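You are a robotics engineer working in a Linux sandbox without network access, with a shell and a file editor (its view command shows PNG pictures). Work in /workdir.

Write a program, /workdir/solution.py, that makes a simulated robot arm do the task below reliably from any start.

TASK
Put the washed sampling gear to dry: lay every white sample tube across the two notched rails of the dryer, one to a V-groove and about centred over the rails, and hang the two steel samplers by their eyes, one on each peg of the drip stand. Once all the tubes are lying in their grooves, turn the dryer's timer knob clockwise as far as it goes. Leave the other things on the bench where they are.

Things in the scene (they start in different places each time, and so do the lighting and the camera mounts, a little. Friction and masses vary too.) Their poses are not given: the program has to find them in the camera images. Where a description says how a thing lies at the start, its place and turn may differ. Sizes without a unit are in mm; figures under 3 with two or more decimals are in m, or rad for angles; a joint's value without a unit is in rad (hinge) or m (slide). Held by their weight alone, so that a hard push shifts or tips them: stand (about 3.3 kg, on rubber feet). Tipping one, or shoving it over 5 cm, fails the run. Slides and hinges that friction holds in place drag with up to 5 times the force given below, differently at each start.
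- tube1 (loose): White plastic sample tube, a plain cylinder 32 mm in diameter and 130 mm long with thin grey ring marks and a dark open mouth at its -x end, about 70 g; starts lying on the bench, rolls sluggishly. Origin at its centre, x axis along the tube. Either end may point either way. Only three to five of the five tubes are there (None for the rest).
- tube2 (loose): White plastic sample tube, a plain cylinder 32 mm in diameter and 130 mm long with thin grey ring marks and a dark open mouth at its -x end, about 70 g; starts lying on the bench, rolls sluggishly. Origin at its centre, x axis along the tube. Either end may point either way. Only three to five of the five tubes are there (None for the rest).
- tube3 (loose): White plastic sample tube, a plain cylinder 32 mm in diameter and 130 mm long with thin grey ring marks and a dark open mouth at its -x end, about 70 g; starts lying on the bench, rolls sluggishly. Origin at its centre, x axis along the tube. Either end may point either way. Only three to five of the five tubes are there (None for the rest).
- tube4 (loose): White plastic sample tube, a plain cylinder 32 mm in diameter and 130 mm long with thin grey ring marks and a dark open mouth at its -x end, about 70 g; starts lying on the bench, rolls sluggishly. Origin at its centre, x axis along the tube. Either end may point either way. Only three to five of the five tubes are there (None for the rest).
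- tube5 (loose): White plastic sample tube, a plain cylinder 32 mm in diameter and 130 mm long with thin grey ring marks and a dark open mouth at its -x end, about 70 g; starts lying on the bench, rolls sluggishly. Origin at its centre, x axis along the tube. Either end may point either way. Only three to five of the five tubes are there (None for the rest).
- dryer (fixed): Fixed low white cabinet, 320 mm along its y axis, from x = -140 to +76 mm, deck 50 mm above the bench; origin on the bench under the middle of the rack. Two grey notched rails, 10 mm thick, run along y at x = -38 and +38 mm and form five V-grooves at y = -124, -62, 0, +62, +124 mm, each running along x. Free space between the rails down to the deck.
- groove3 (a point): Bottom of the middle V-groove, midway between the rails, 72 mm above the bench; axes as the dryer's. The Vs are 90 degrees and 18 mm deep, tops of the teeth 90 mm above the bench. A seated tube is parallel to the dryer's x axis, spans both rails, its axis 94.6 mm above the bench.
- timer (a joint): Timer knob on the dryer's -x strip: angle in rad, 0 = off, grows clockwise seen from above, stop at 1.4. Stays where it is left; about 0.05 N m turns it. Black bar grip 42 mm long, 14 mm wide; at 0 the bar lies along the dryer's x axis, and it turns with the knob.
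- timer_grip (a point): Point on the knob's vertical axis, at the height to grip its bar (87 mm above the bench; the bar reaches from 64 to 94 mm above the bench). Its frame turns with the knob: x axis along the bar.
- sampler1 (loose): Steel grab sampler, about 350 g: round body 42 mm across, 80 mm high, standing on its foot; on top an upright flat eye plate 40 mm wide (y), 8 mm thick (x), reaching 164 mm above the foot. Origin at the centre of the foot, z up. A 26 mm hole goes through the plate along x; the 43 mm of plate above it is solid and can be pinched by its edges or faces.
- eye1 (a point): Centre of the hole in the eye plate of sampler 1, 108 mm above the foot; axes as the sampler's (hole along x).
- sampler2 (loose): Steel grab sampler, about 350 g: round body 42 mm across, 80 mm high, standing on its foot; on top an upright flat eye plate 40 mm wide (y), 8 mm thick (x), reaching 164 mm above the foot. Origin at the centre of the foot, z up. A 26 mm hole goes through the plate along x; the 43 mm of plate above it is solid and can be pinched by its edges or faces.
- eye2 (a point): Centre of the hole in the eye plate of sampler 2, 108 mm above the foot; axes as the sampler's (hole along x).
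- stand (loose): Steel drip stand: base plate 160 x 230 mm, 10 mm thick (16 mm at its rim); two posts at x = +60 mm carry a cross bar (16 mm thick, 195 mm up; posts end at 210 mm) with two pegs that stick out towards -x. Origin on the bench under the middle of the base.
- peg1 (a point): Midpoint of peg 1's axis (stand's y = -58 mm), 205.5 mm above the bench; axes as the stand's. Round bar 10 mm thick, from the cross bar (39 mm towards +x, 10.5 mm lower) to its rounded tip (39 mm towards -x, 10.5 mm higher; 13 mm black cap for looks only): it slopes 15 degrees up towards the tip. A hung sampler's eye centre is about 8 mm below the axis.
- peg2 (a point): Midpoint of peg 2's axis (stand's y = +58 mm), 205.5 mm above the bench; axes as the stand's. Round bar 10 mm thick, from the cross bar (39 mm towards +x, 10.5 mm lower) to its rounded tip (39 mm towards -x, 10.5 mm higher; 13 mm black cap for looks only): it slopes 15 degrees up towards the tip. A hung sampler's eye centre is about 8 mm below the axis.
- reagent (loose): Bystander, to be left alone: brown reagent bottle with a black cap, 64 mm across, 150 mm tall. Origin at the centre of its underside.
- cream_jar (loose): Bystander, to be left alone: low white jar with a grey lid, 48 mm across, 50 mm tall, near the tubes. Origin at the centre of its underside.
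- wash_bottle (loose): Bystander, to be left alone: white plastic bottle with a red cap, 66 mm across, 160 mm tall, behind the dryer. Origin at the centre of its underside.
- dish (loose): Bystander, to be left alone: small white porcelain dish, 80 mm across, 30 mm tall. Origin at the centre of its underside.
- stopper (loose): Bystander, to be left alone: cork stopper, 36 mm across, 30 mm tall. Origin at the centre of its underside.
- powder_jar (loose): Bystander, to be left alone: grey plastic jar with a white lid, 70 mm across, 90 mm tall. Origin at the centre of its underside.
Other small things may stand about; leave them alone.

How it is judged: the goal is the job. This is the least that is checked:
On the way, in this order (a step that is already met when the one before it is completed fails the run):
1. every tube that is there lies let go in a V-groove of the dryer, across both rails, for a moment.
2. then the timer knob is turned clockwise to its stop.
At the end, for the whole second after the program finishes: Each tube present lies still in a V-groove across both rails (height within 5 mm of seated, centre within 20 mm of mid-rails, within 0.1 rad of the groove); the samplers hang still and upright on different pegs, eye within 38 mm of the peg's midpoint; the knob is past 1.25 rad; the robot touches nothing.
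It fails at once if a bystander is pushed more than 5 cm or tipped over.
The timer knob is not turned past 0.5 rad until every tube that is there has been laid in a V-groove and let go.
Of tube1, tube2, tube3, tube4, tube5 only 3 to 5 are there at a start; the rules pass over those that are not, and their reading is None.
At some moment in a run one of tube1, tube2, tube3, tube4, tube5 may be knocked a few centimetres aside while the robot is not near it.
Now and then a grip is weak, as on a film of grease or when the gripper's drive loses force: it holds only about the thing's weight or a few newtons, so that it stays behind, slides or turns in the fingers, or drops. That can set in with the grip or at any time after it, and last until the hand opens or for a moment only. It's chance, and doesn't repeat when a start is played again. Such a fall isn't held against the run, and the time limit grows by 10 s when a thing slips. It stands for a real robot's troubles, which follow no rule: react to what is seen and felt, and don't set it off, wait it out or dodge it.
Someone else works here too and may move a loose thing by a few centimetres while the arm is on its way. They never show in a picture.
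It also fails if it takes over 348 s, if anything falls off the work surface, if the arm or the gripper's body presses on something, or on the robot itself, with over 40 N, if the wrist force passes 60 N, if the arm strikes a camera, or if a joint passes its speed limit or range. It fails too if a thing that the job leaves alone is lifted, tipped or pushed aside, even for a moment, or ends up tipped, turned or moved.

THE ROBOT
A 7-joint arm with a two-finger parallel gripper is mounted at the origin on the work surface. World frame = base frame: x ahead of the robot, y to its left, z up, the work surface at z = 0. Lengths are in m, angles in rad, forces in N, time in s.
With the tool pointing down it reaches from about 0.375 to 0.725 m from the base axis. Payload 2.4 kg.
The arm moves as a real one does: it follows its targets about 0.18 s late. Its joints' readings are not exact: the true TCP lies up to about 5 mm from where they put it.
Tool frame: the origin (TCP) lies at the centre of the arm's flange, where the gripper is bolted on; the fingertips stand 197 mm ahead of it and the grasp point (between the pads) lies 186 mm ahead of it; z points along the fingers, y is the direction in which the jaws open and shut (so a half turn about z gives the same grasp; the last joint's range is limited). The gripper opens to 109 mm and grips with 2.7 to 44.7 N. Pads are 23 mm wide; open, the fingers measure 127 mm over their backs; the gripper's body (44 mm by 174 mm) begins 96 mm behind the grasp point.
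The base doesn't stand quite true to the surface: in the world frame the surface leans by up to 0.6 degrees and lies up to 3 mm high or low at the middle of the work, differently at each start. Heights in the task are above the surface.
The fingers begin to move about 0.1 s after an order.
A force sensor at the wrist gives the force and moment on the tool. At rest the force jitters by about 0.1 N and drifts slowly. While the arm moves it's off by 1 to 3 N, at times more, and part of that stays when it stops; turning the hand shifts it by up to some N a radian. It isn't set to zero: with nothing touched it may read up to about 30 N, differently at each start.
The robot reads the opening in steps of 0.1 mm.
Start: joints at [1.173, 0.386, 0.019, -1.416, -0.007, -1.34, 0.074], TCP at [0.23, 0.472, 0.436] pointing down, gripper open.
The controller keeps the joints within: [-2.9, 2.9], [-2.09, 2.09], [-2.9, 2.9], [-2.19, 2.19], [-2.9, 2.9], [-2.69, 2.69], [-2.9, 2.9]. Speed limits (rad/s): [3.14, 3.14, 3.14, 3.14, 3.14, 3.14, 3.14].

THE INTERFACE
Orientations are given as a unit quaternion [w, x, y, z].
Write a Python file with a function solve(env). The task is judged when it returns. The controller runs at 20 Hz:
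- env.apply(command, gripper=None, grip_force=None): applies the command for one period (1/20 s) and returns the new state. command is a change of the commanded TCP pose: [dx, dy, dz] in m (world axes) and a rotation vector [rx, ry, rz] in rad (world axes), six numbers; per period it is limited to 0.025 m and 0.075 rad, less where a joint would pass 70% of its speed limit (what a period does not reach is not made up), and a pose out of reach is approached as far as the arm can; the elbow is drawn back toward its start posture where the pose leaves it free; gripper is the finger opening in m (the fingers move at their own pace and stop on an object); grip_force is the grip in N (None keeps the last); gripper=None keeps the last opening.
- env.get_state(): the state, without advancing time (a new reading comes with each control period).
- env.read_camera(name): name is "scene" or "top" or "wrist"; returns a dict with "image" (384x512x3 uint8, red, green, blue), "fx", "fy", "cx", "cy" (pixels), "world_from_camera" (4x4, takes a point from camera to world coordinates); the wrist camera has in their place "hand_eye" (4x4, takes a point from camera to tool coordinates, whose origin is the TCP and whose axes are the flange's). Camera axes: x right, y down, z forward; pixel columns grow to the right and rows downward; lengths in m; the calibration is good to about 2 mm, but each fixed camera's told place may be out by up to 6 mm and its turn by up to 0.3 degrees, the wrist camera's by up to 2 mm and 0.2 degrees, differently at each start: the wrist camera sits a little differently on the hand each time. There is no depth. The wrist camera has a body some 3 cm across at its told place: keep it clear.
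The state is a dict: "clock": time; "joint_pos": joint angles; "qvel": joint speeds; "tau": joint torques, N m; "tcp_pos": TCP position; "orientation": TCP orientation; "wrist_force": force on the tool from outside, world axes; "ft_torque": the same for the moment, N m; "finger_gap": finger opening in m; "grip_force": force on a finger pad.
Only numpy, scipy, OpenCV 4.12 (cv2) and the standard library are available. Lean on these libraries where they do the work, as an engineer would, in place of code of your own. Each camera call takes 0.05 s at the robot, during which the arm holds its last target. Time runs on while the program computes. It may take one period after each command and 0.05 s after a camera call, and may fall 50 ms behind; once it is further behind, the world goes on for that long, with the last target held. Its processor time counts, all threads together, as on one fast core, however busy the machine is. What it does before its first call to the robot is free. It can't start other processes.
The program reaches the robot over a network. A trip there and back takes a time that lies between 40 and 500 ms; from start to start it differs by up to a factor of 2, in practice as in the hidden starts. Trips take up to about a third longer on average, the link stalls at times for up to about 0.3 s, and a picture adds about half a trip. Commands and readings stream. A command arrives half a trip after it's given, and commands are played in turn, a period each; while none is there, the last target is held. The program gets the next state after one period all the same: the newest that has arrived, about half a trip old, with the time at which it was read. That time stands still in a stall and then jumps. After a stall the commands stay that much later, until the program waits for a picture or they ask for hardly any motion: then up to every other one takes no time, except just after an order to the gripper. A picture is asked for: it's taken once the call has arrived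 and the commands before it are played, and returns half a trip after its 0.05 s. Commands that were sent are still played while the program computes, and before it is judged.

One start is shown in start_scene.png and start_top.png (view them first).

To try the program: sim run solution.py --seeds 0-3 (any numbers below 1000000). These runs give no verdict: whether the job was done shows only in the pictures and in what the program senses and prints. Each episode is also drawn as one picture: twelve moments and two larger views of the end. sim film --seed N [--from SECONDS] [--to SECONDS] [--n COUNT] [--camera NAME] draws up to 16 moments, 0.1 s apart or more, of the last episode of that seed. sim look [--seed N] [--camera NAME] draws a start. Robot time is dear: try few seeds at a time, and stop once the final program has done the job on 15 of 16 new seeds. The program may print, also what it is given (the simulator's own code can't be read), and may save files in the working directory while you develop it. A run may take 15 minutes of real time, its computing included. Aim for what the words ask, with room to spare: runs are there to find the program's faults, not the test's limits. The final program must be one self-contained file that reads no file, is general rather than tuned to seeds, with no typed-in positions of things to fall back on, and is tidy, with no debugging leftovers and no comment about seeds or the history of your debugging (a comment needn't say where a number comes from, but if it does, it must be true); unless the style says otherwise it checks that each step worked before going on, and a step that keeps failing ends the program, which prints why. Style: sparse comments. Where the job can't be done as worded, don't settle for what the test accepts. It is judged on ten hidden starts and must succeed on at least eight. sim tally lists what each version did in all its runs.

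View /workdir/start_scene.png

View /workdir/start_top.png

```bash
cd /workdir; ls -la; sim --help; sim run --help; sim look --help; sim film --help; nproc; python3 -V
```

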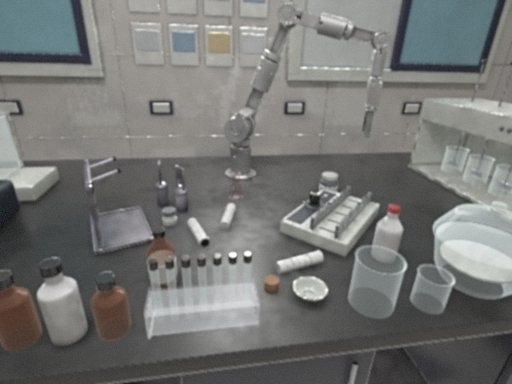

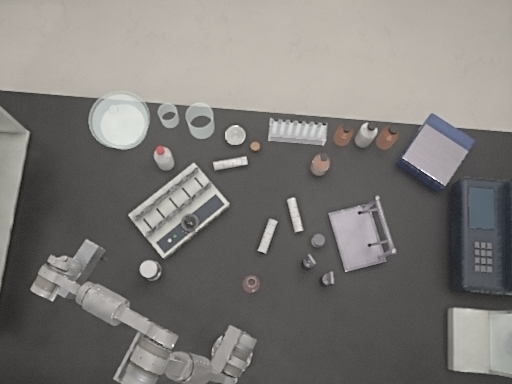

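```text
total 508
drwxr-xr-x  3 agent agent   4096 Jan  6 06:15 .
drwxr-xr-x 23 root  root    4096 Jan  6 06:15 ..
drwxr-xr-x  2 agent agent   4096 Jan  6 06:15 pics
-rw-r--r--  1 agent agent 261032 Jan  1  1970 start_scene.png
-rw-r--r--  1 agent agent 244137 Jan  1  1970 start_top.png
usage: sim [-h] {run,look,film,tally} ...

positional arguments:
  {run,look,film,tally}

options:
  -h, --help            show this help message and exit
usage: sim run [-h] [--seeds SEEDS] [--film] program

positional arguments:
  program

options:
  -h, --help     show this help message and exit
  --seeds SEEDS
  --film
usage: sim look [-h] [--seed SEED] [--camera CAMERA]

options:
  -h, --help       show this help message and exit
  --seed SEED
  --camera CAMERA
usage: sim film [-h] [--seed SEED] [--from START] [--to STOP] [--n N]
                [--camera CAMERA]

options:
  -h, --help       show this help message and exit
  --seed SEED
  --from START
  --to STOP
  --n N
  --camera CAMERA
4
Python 3.13.15
```

```bash
cd /workdir; mkdir -p d; cat > probe.py <<'E'
import numpy as np, cv2, pickle, time, os
def solve(env):
    s=env.get_state(); print(s)
    out={'s':s}
    for n in ('scene','top','wrist'):
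        c=env.read_camera(n); out[n]=c
        print(n,{k:v for k,v in c.items() if k!='image'}, env.get_state()['clock'])
    k=len(os.listdir('/workdir/d'))
    pickle.dump(out,open(f'/workdir/d/p{k}.pkl','wb'))
E
sim run probe.py --seeds 0; ls d pics; for s in 1 2 3; do sim look --seed $s --camera top; done; ls pics; python3 -c "import matplotlib" ; pip list 2>/dev/null
```

```text
seed 0: ran (1.94 s)
  peaks (forces smoothed over 0.04 s; joint_speed as a share of its limit): {'wrist_N': 0.07, 'joint_speed': 0.0}
  printed:
    {'clock': 0.0, 'joint_pos': array([ 1.17442682,  0.38825421,  0.02197983, -1.41925794, -0.00549173,
           -1.33781091,  0.07486551]), 'qvel': array([-5.40206729e-04, -7.25368616e-04, -4.18499482e-04,  2.60354826e-05,
           -1.08836252e-03,  1.25568287e-03,  1.32249200e-04]), 'tau': array([-1.46795202e-01, -1.93672603e+01, -1.04376359e+00,  8.46387811e+00,
           -3.78948104e-01, -1.86272076e-02,  2.35591251e-02]), 'tcp_pos': array([0.22783893, 0.47331144, 0.43334756]), 'orientation': array([-1.20019981e-04,  8.46934298e-01,  5.31692358e-01, -2.34901179e-03]), 'wrist_force': array([  6.05311705,  11.6967494 , -19.59605163]), 'ft_torque': array([ 0.27086172, -0.3497425 , -0.12668014]), 'grip_force': 0.0, 'finger_gap': 0.108875}
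    scene {'fx': 309.21721891455144, 'fy': 309.21721891455144, 'cx': 253.61157623007307, 'cy': 191.78774546583713, 'world_from_camera': array([[ 0.16550673,  0.38771402, -0.90679951,  1.37802569],
           [ 0.98612405, -0.05301687,  0.15731679, -0.18375961],
           [ 0.01291826, -0.9202538 , -0.39110877,  0.51248054],
           [ 0.        ,  0.        ,  0.        ,  1.        ]])} 0.1583
    top {'fx': 523.4563645303241, 'fy': 523.4563645303241, 'cx': 246.9144436552065, 'cy': 202.1980546451767, 'world_from_camera': array([[ 1.79646380e-02, -9.77928638e-01,  2.08165440e-01,
             1.18067784e-01],
           [-9.99836704e-01, -1.71630792e-02,  5.65625976e-03,
            -3.87900987e-02],
           [-1.95865848e-03, -2.08233060e-01, -9.78077275e-01,
             1.97666145e+00],
           [ 0.00000000e+00,  0.00000000e+00,  0.00000000e+00,
             1.00000000e+00]])} 0.3833
    wrist {'fx': 307.3183904735027, 'fy': 307.3183904735027, 'cx': 253.5743656115118, 'cy': 190.0441666520029, 'hand_eye': array([[-8.73512388e-04, -9.71882307e-01, -2.35465535e-01,
             6.95263943e-02],
           [ 9.99999532e-01, -7.50955336e-04, -6.10160526e-04,
             1.38309660e-02],
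           [ 4.16180120e-04, -2.35465958e-01,  9.71882508e-01,
             2.02275290e-02],
           [ 0.00000000e+00,  0.00000000e+00,  0.00000000e+00,
             1.00000000e+00]])} 0.5833
1 run
d:
p0.pkl

pics:
picture: /workdir/pics/look_1.png
picture: /workdir/pics/look_2.png
picture: /workdir/pics/look_3.png
look_1.png
look_2.png
look_3.png
Traceback (most recent call last):
  File "<string>", line 1, in <module>
    import matplotlib
ModuleNotFoundError: No module named 'matplotlib'
```

```bash
cd /workdir; python3 -c "
import pickle,cv2,numpy as np
d=pickle.load(open('d/p0.pkl','rb'))
ims=[cv2.resize(d[n]['image'][...,::-1],None,fx=2,fy=2,interpolation=cv2.INTER_CUBIC) for n in ('scene','top','wrist')]
cv2.imwrite('a.png',np.vstack([np.hstack(ims[:2]),np.hstack([ims[2],ims[2]*0])]))
print(cv2.imread('pics/look_1.png').shape)
"; for s in 4 5 6; do sim look --seed $s --camera top; done; python3 -c "
import cv2,numpy as np
ims=[cv2.imread(f'/workdir/pics/look_{i}.png') for i in range(1,7)]
cv2.imwrite('/workdir/b.png',np.vstack([np.hstack(ims[:3]),np.hstack(ims[3:])]))"
```

View /workdir/a.png

View /workdir/b.png

```text
(384, 512, 3)
picture: /workdir/pics/look_4.png
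picture: /workdir/pics/look_5.png
picture: /workdir/pics/look_6.png
```

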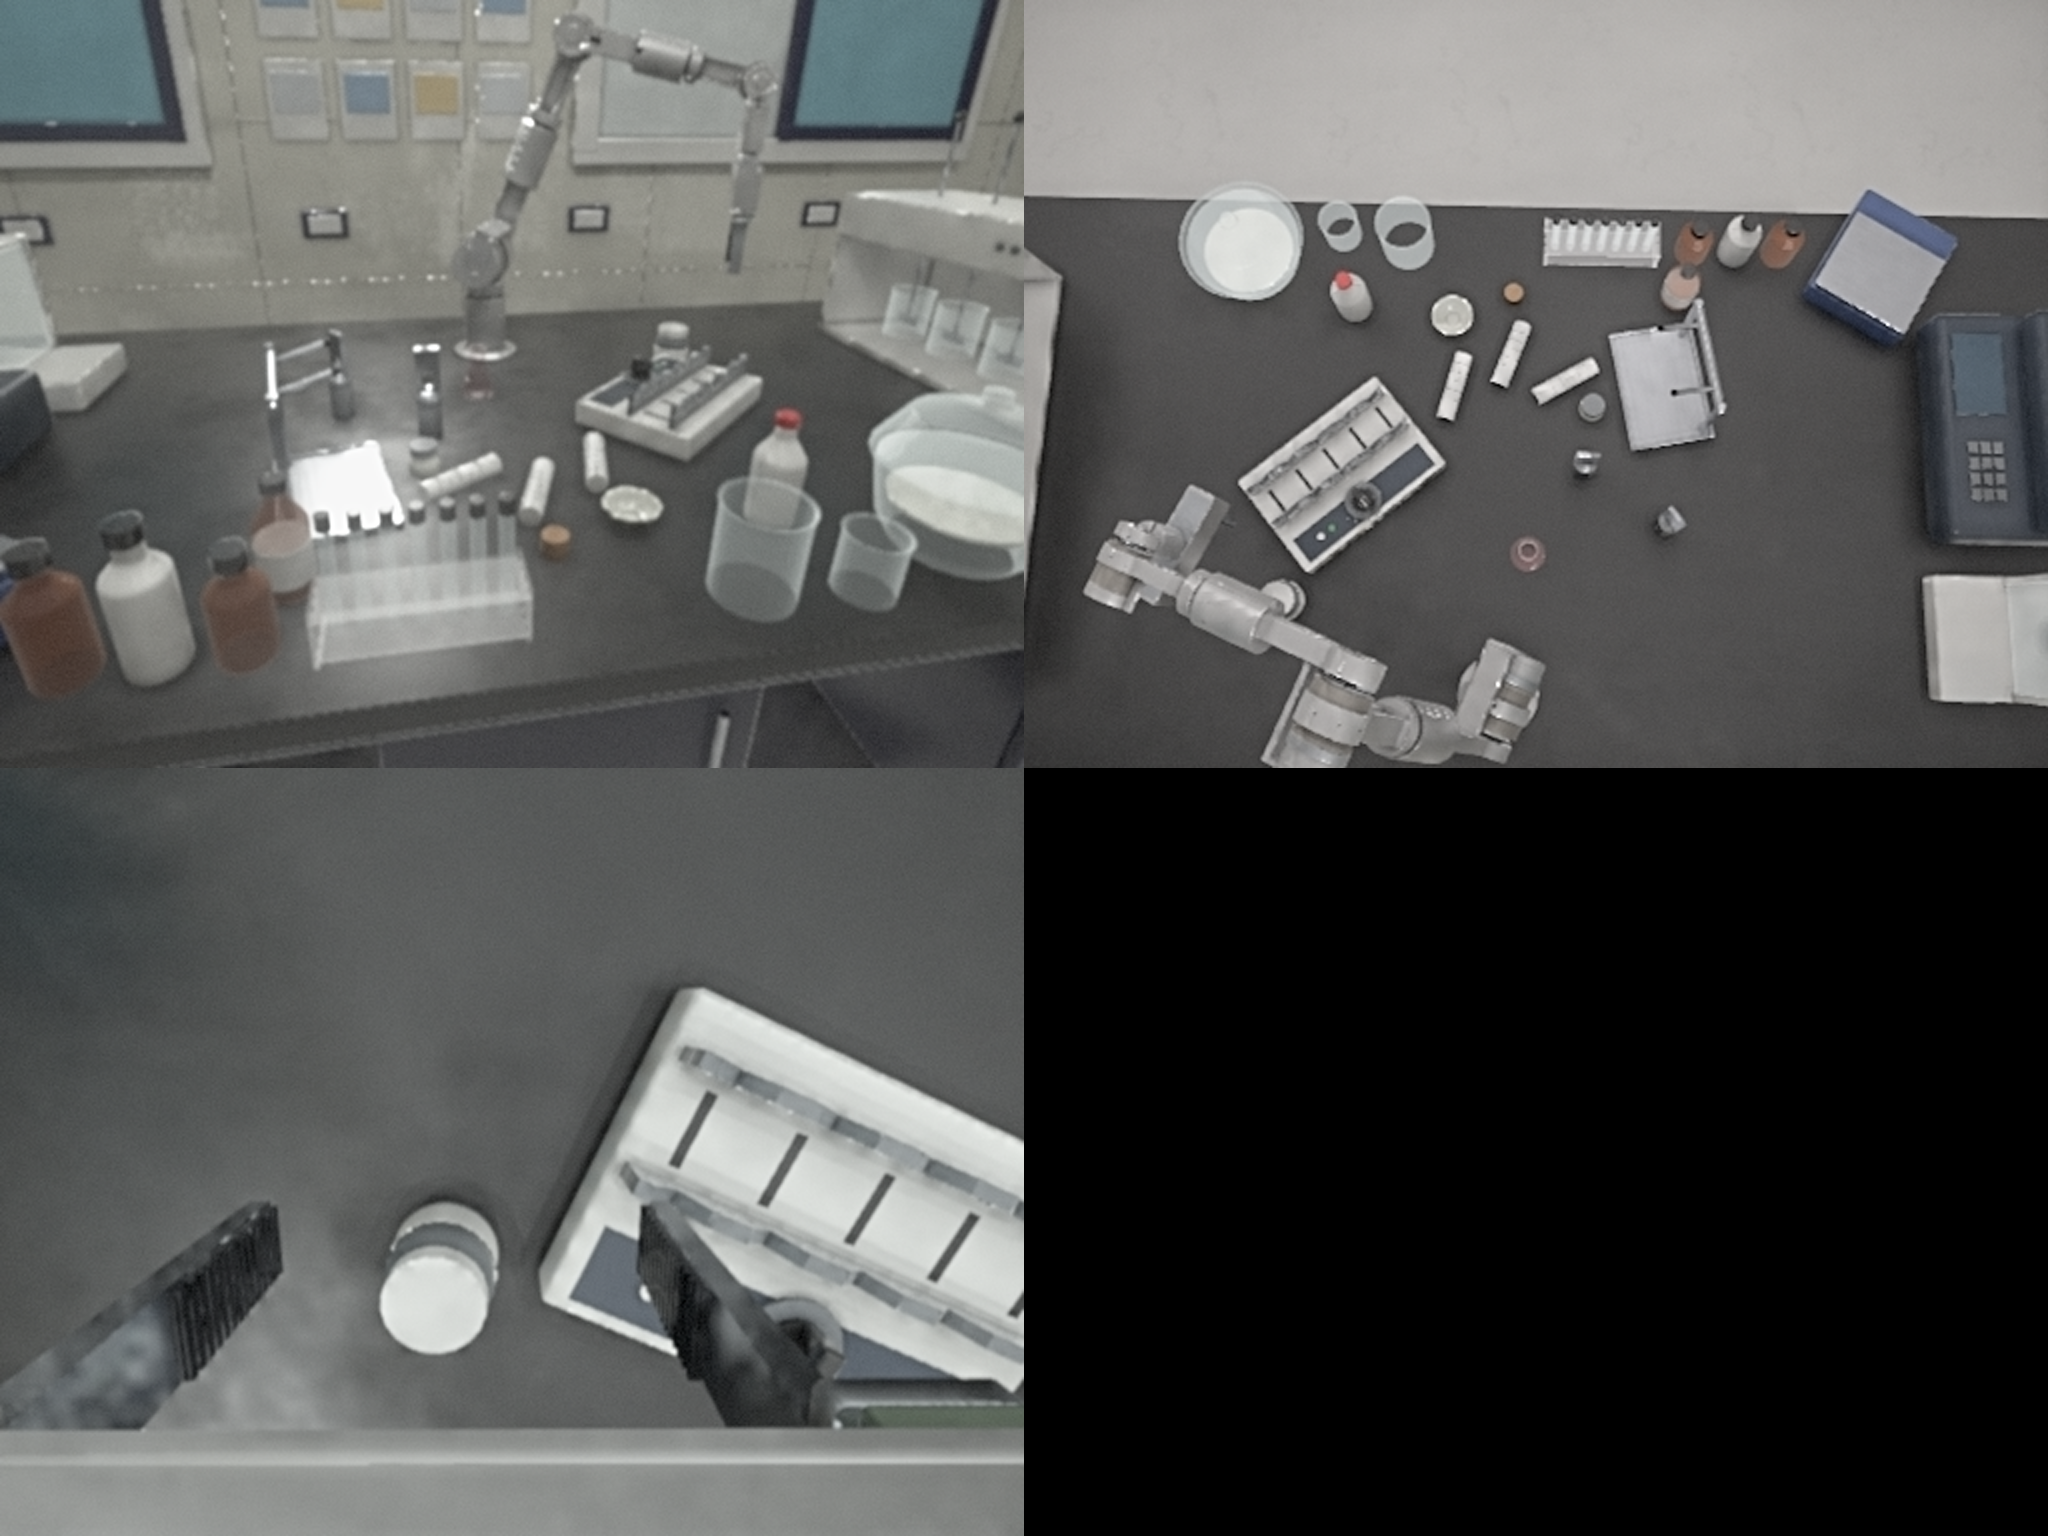

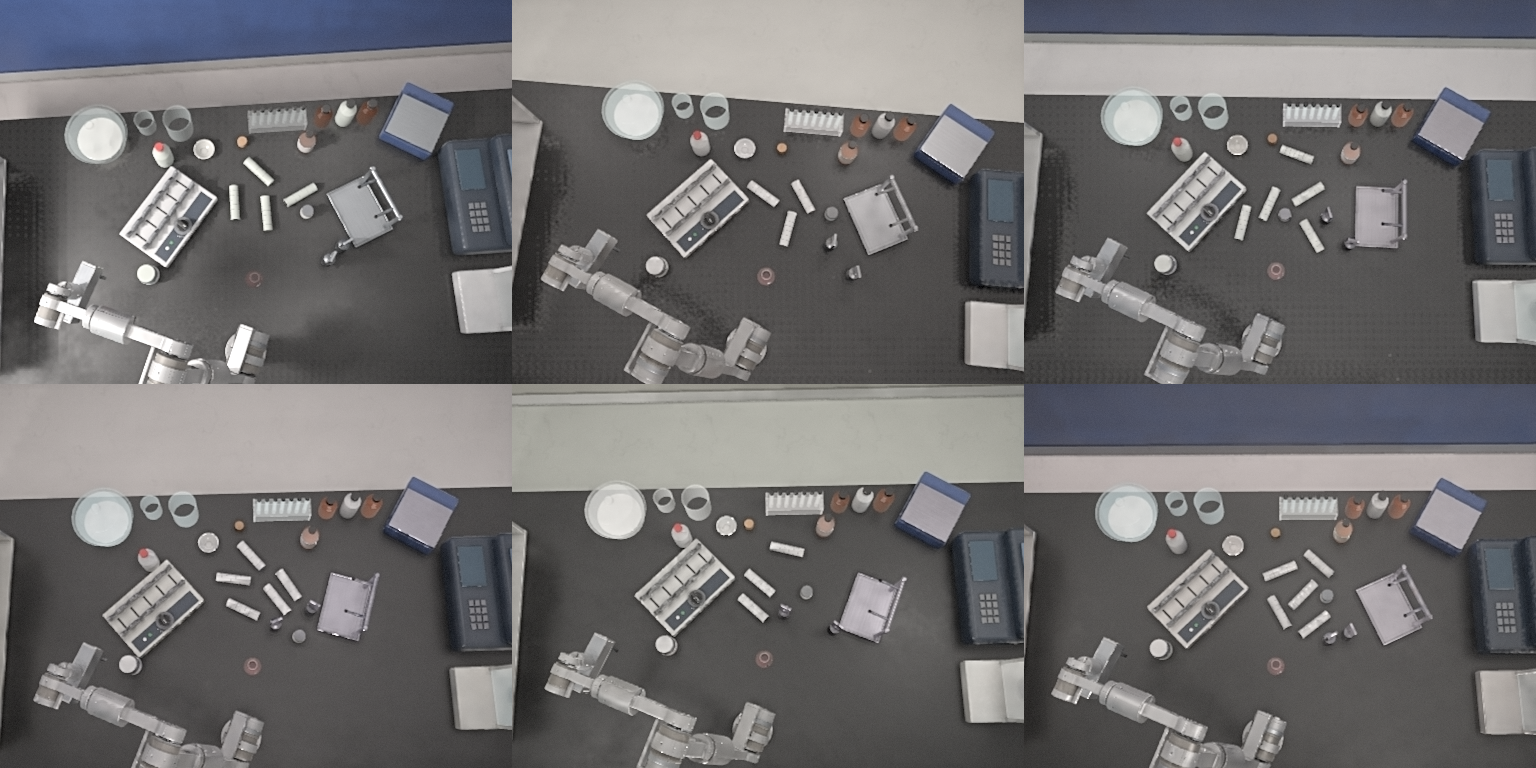

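```bash
cd /workdir; cat > probe.py <<'E'
import numpy as np, cv2, pickle, time, os
from scipy.spatial.transform import Rotation as Rot
def Rq(q): return Rot.from_quat([q[1],q[2],q[3],q[0]])
def down(yaw,tilt=0): return Rot.from_euler('z',yaw)*Rot.from_euler('x',np.pi)*Rot.from_euler('y',tilt)
def solve(env):
    s=env.get_state(); log=[]; pics=[]
    P=[s['tcp_pos'].copy(),Rq(s['orientation'])]
    def step(c,**k):
        s=env.apply(c,**k); log.append((np.array(c),P[0].copy(),s)); return s
    def move(p,R,v=0.3,w=1.0):
        p=np.array(p); d=p-P[0]; r=(R*P[1].inv()).as_rotvec()
        n=int(max(np.linalg.norm(d)/v,np.linalg.norm(r)/w,0.4)*1.5*20)+1
        u=np.linspace(0,1,n+1); u=u*u*(3-2*u)
        for du in np.diff(u):
            P[0]=P[0]+d*du; step(np.r_[d*du,r*du])
        P[1]=R
        for i in range(16): s=step(np.zeros(6))
        print(np.round(s['tcp_pos']-p,4),np.round((Rq(s['orientation'])*R.inv()).as_rotvec(),4),s['joint_pos'].round(2),s['wrist_force'].round(1),round(s['clock'],2))
    def snap(n):
        c=env.read_camera(n); s=step(np.zeros(6)); pics.append((n,c,s))
    for n in ('top','scene','wrist'): snap(n)
    def pol(r,a,z): return [r*np.cos(a),r*np.sin(a),z]
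    for r,a,z,dy in [(.42,.75,.5,0),(.45,.6,.42,0),(.45,.3,.5,0),(.45,0,.5,0),(.45,-.3,.5,0),(.45,-.6,.5,0),(.38,-.5,.5,0),(.40,-.65,.44,-.5),(.5,-.6,.46,-.8),(.55,-.4,.46,-1.4),(.6,-.4,.46,-2.0),(.6,-.6,.46,1.5),(.5,-.3,.44,.8),(.45,-.4,.42,0),(.55,0,.42,0),(.65,0,.5,0),(.7,0,.44,0),(.5,0,.6,0)]:
        move(pol(r,a,z),down(a+dy)); snap('wrist')
    snap('top');snap('scene')
    k=len(os.listdir('/workdir/d'))
    pickle.dump((pics,log),open(f'/workdir/d/p{k}.pkl','wb'))
E
sim run probe.py --seeds 0; cat > show.py <<'E'
import pickle,cv2,numpy as np,sys
def sheet(ims,f,cols=4,s=1):
    ims=[cv2.resize(i,None,fx=s,fy=s,interpolation=cv2.INTER_CUBIC) for i in ims]
    while len(ims)%cols: ims.append(ims[0]*0)
    cv2.imwrite(f,np.vstack([np.hstack(ims[i:i+cols]) for i in range(0,len(ims),cols)])[...,::-1])
E
python3 -c "
from show import *
p,l=pickle.load(open('d/p1.pkl','rb'))
sheet([c['image'] for n,c,s in p[3:]],'a.png')"
```

View /workdir/a.png

```text
seed 0: stopped at 27.39 s: the arm or the gripper's body pressed on something with over 40 N (27.39 s)
  peaks (forces smoothed over 0.04 s; joint_speed as a share of its limit): {'wrist_N': 40.49, 'joint_speed': 0.7}
  printed:
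    [ 0.0018 -0.0011  0.0025] [ 0.0007 -0.0043 -0.0029] [ 0.94  0.16 -0.13 -1.54  0.02 -1.44  0.06] [  9.2  10.8 -19.9] 2.65
    [ 0.0012 -0.0005  0.0021] [-0.0018 -0.0021 -0.0013] [ 0.79  0.27 -0.14 -1.64  0.04 -1.24  0.04] [ 10.    9.9 -19.9] 4.39
    [0.0021 0.0002 0.0023] [-0.0017 -0.0039 -0.0008] [ 0.51  0.24 -0.18 -1.45  0.04 -1.46  0.04] [ 11.7   7.5 -19.9] 6.27
    [0.0028 0.0002 0.0021] [-0.003  -0.0024 -0.0006] [ 0.23  0.24 -0.2  -1.44  0.05 -1.46  0.03] [ 12.9   5.7 -19.8] 8.04
    [0.0033 0.0002 0.0022] [-0.0038 -0.0021  0.0002] [-0.05  0.25 -0.22 -1.44  0.05 -1.46  0.03] [ 13.3   2.5 -19.4] 9.84
    [ 0.0036 -0.0005  0.0024] [-0.0048 -0.0016 -0.0003] [-0.35  0.25 -0.22 -1.44  0.05 -1.46  0.03] [ 12.6  -0.1 -19.1] 11.63
    [ 0.002  -0.001   0.0025] [-0.0042 -0.0018 -0.0023] [-0.29  0.08 -0.13 -1.63  0.01 -1.43  0.09] [ 13.    0.9 -19.5] 13.37
    [ 0.0029 -0.0003  0.0021] [-0.0039  0.0018 -0.0004] [-0.4   0.16 -0.18 -1.72  0.02 -1.27  0.56] [ 10.1  -3.7 -19.5] 15.45
    [ 0.0018 -0.0011  0.0024] [-0.0028  0.0041 -0.0034] [-0.46  0.35 -0.1  -1.41  0.03 -1.39  0.85] [  8.   -5.  -19.7] 17.18
    [ 0.0021 -0.0006  0.0026] [-0.0032  0.0035 -0.0021] [-0.3   0.45 -0.05 -1.25  0.02 -1.45  1.45] [  4.8  -5.7 -19.8] 18.95
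    [ 0.0025 -0.0014  0.0022] [-0.0007  0.0043 -0.0031] [-0.31  0.57 -0.05 -1.06  0.03 -1.52  2.04] [ -0.4  -4.3 -19.7] 21.03
    [-0.188   0.0418 -0.0227] [-0.0508 -0.0018  0.2257] [-0.69  1.56 -2.7  -1.59  1.59 -2.67  2.91] [  4.1 -23.8 -33.1] 26.62
seed 0 drawn, picture: /workdir/pics/film_2_0.png
1 run
Traceback (most recent call last):
  File "<string>", line 3, in <module>
    p,l=pickle.load(open('d/p1.pkl','rb'))
                    ~~~~^^^^^^^^^^^^^^^^^
FileNotFoundError: [Errno 2] No such file or directory: 'd/p1.pkl'
```

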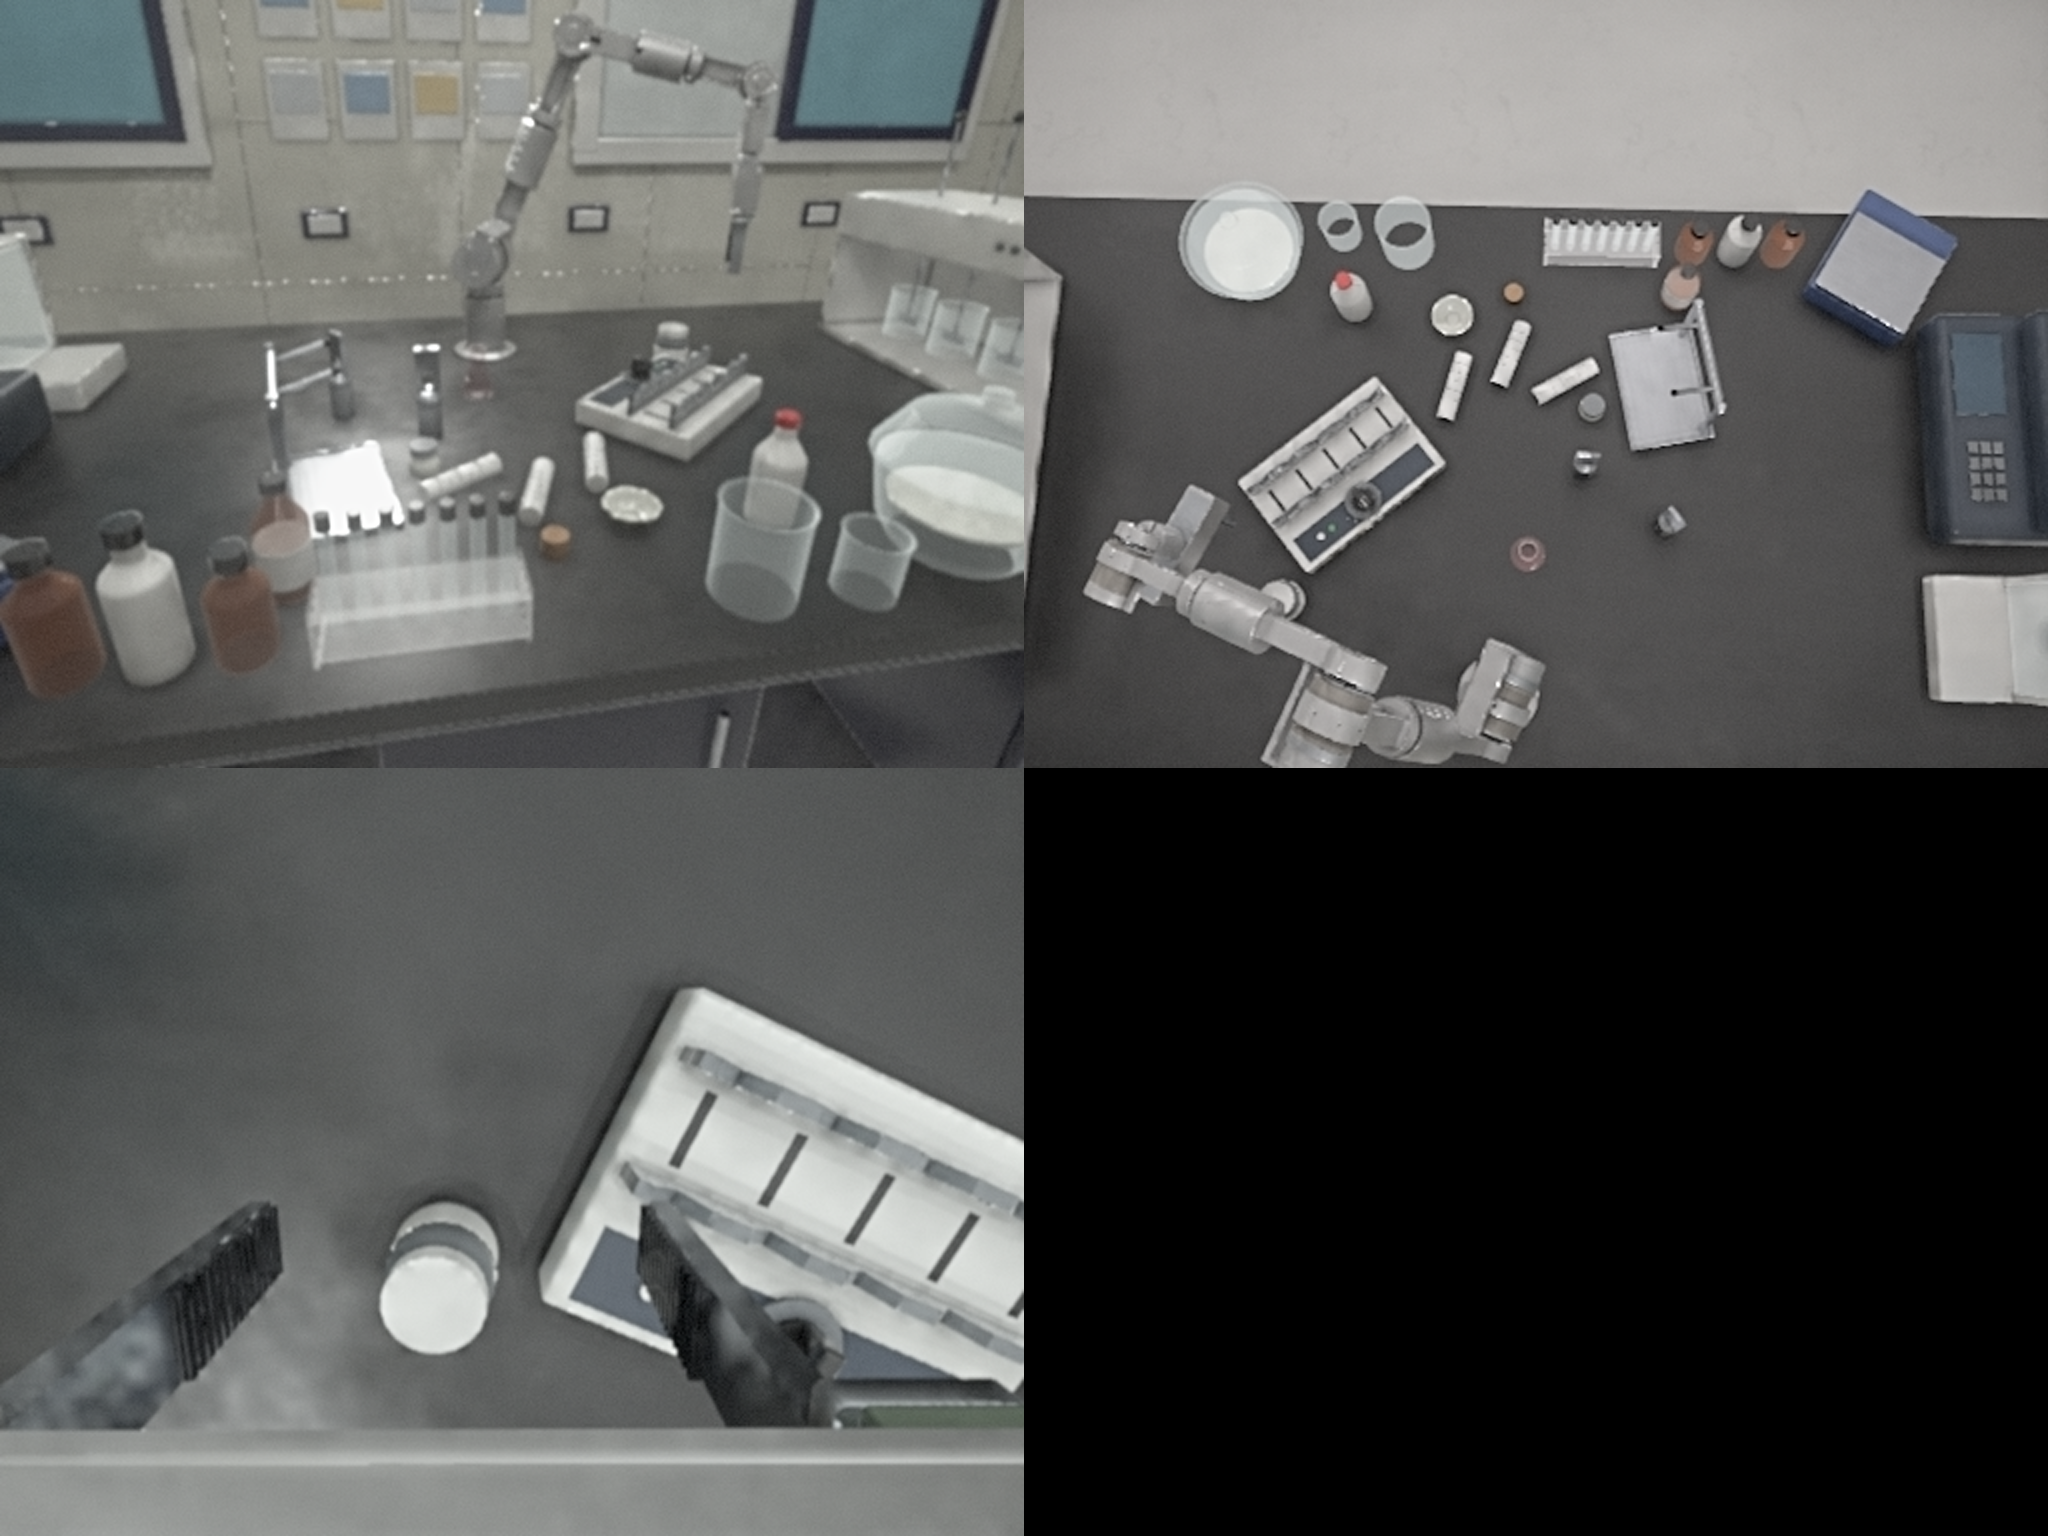

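```bash
cd /workdir; python3 - <<'E'
s=open('probe.py').read()
s=s.replace("(.6,-.6,.46,1.5),(.5,-.3,.44,.8)","(.6,-.5,.46,-.3),(.6,-.6,.46,1.5),(.5,-.3,.44,.8)")
s=s.replace("snap('wrist')\n    snap('top')","snap('wrist'); pickle.dump((pics,log),open('/workdir/d/last.pkl','wb')) if r==.7 else 0\n    snap('top')")
s=s.replace("k=len(os.listdir('/workdir/d'))","k=1")
open('probe.py','w').write(s)
E
sim run probe.py --seeds 0; python3 -c "
from show import *
p,l=pickle.load(open('d/p1.pkl','rb'))
sheet([c['image'] for n,c,s in p[3:-2]],'a.png')"
```

View /workdir/a.png

```text
seed 0: ran (43.93 s)
  peaks (forces smoothed over 0.04 s; joint_speed as a share of its limit): {'wrist_N': 2.12, 'joint_speed': 0.41}
  printed:
    [ 0.0018 -0.0011  0.0025] [ 0.0007 -0.0043 -0.0029] [ 0.94  0.16 -0.13 -1.54  0.02 -1.44  0.06] [  9.2  10.8 -19.9] 2.65
    [ 0.0012 -0.0005  0.0021] [-0.0018 -0.0021 -0.0013] [ 0.79  0.27 -0.14 -1.64  0.04 -1.24  0.04] [ 10.    9.9 -19.9] 4.39
    [0.0021 0.0002 0.0023] [-0.0017 -0.0039 -0.0008] [ 0.51  0.24 -0.18 -1.45  0.04 -1.46  0.04] [ 11.7   7.5 -19.9] 6.27
    [0.0028 0.0002 0.0021] [-0.003  -0.0024 -0.0006] [ 0.23  0.24 -0.2  -1.44  0.05 -1.46  0.03] [ 12.9   5.7 -19.8] 8.04
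    [0.0033 0.0002 0.0022] [-0.0038 -0.0021  0.0002] [-0.05  0.25 -0.22 -1.44  0.05 -1.46  0.03] [ 13.3   2.5 -19.4] 9.84
    [ 0.0036 -0.0005  0.0024] [-0.0048 -0.0016 -0.0003] [-0.35  0.25 -0.22 -1.44  0.05 -1.46  0.03] [ 12.6  -0.1 -19.1] 11.63
    [ 0.002  -0.001   0.0025] [-0.0042 -0.0018 -0.0023] [-0.29  0.08 -0.13 -1.63  0.01 -1.43  0.09] [ 13.    0.9 -19.5] 13.37
    [ 0.0029 -0.0003  0.0021] [-0.0039  0.0018 -0.0004] [-0.4   0.16 -0.18 -1.72  0.02 -1.27  0.56] [ 10.1  -3.7 -19.5] 15.45
    [ 0.0018 -0.0011  0.0024] [-0.0028  0.0041 -0.0034] [-0.46  0.35 -0.1  -1.41  0.03 -1.39  0.85] [  8.   -5.  -19.7] 17.18
    [ 0.0021 -0.0006  0.0026] [-0.0032  0.0035 -0.0021] [-0.3   0.45 -0.05 -1.25  0.02 -1.45  1.45] [  4.8  -5.7 -19.8] 18.95
    [ 0.0025 -0.0014  0.0022] [-0.0007  0.0043 -0.0031] [-0.31  0.57 -0.05 -1.06  0.03 -1.52  2.04] [ -0.4  -4.3 -19.7] 21.03
    [ 0.0008 -0.0013  0.0033] [-0.0052 -0.0005 -0.0037] [-0.56  0.52  0.23 -1.12 -0.12 -1.51  0.44] [ 11.8  -1.8 -19.6] 24.5
    [ 0.0021 -0.0007  0.0026] [ 0.0016 -0.0045 -0.002 ] [-0.71  0.51  0.3  -1.13 -0.14 -1.51 -1.33] [  7.6  11.4 -19.3] 28.42
    [ 0.0016 -0.0014  0.0024] [-0.0005 -0.0042 -0.0044] [-0.31  0.32  0.11 -1.49 -0.04 -1.33 -0.69] [ 10.9   9.2 -19.5] 30.73
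    [ 0.002  -0.0009  0.0025] [-0.0036 -0.0026 -0.0031] [-0.24  0.26 -0.1  -1.64  0.02 -1.24  0.06] [ 13.5   1.9 -19.3] 33.34
    [ 0.0015 -0.0014  0.0026] [-0.0034 -0.0019 -0.0029] [-0.    0.44  0.1  -1.37 -0.05 -1.33  0.1 ] [ 13.2   5.5 -19.6] 35.73
    [ 0.0016 -0.0008  0.0026] [-0.0027 -0.0021 -0.0026] [-0.01  0.67  0.17 -0.75 -0.11 -1.73  0.11] [ 13.1   5.2 -19.5] 37.58
    [ 0.0016 -0.0009  0.0026] [-0.0029 -0.0025 -0.0024] [-0.01  0.81  0.18 -0.65 -0.13 -1.69  0.1 ] [ 13.    5.6 -19.6] 39.31
    [ 0.0019 -0.0012  0.0024] [-0.0027 -0.0034 -0.0032] [ 0.02  0.32  0.09 -1.04 -0.03 -1.78  0.09] [ 13.2   5.6 -19.6] 41.7
seed 0 drawn, picture: /workdir/pics/film_3_0.png
1 run
```

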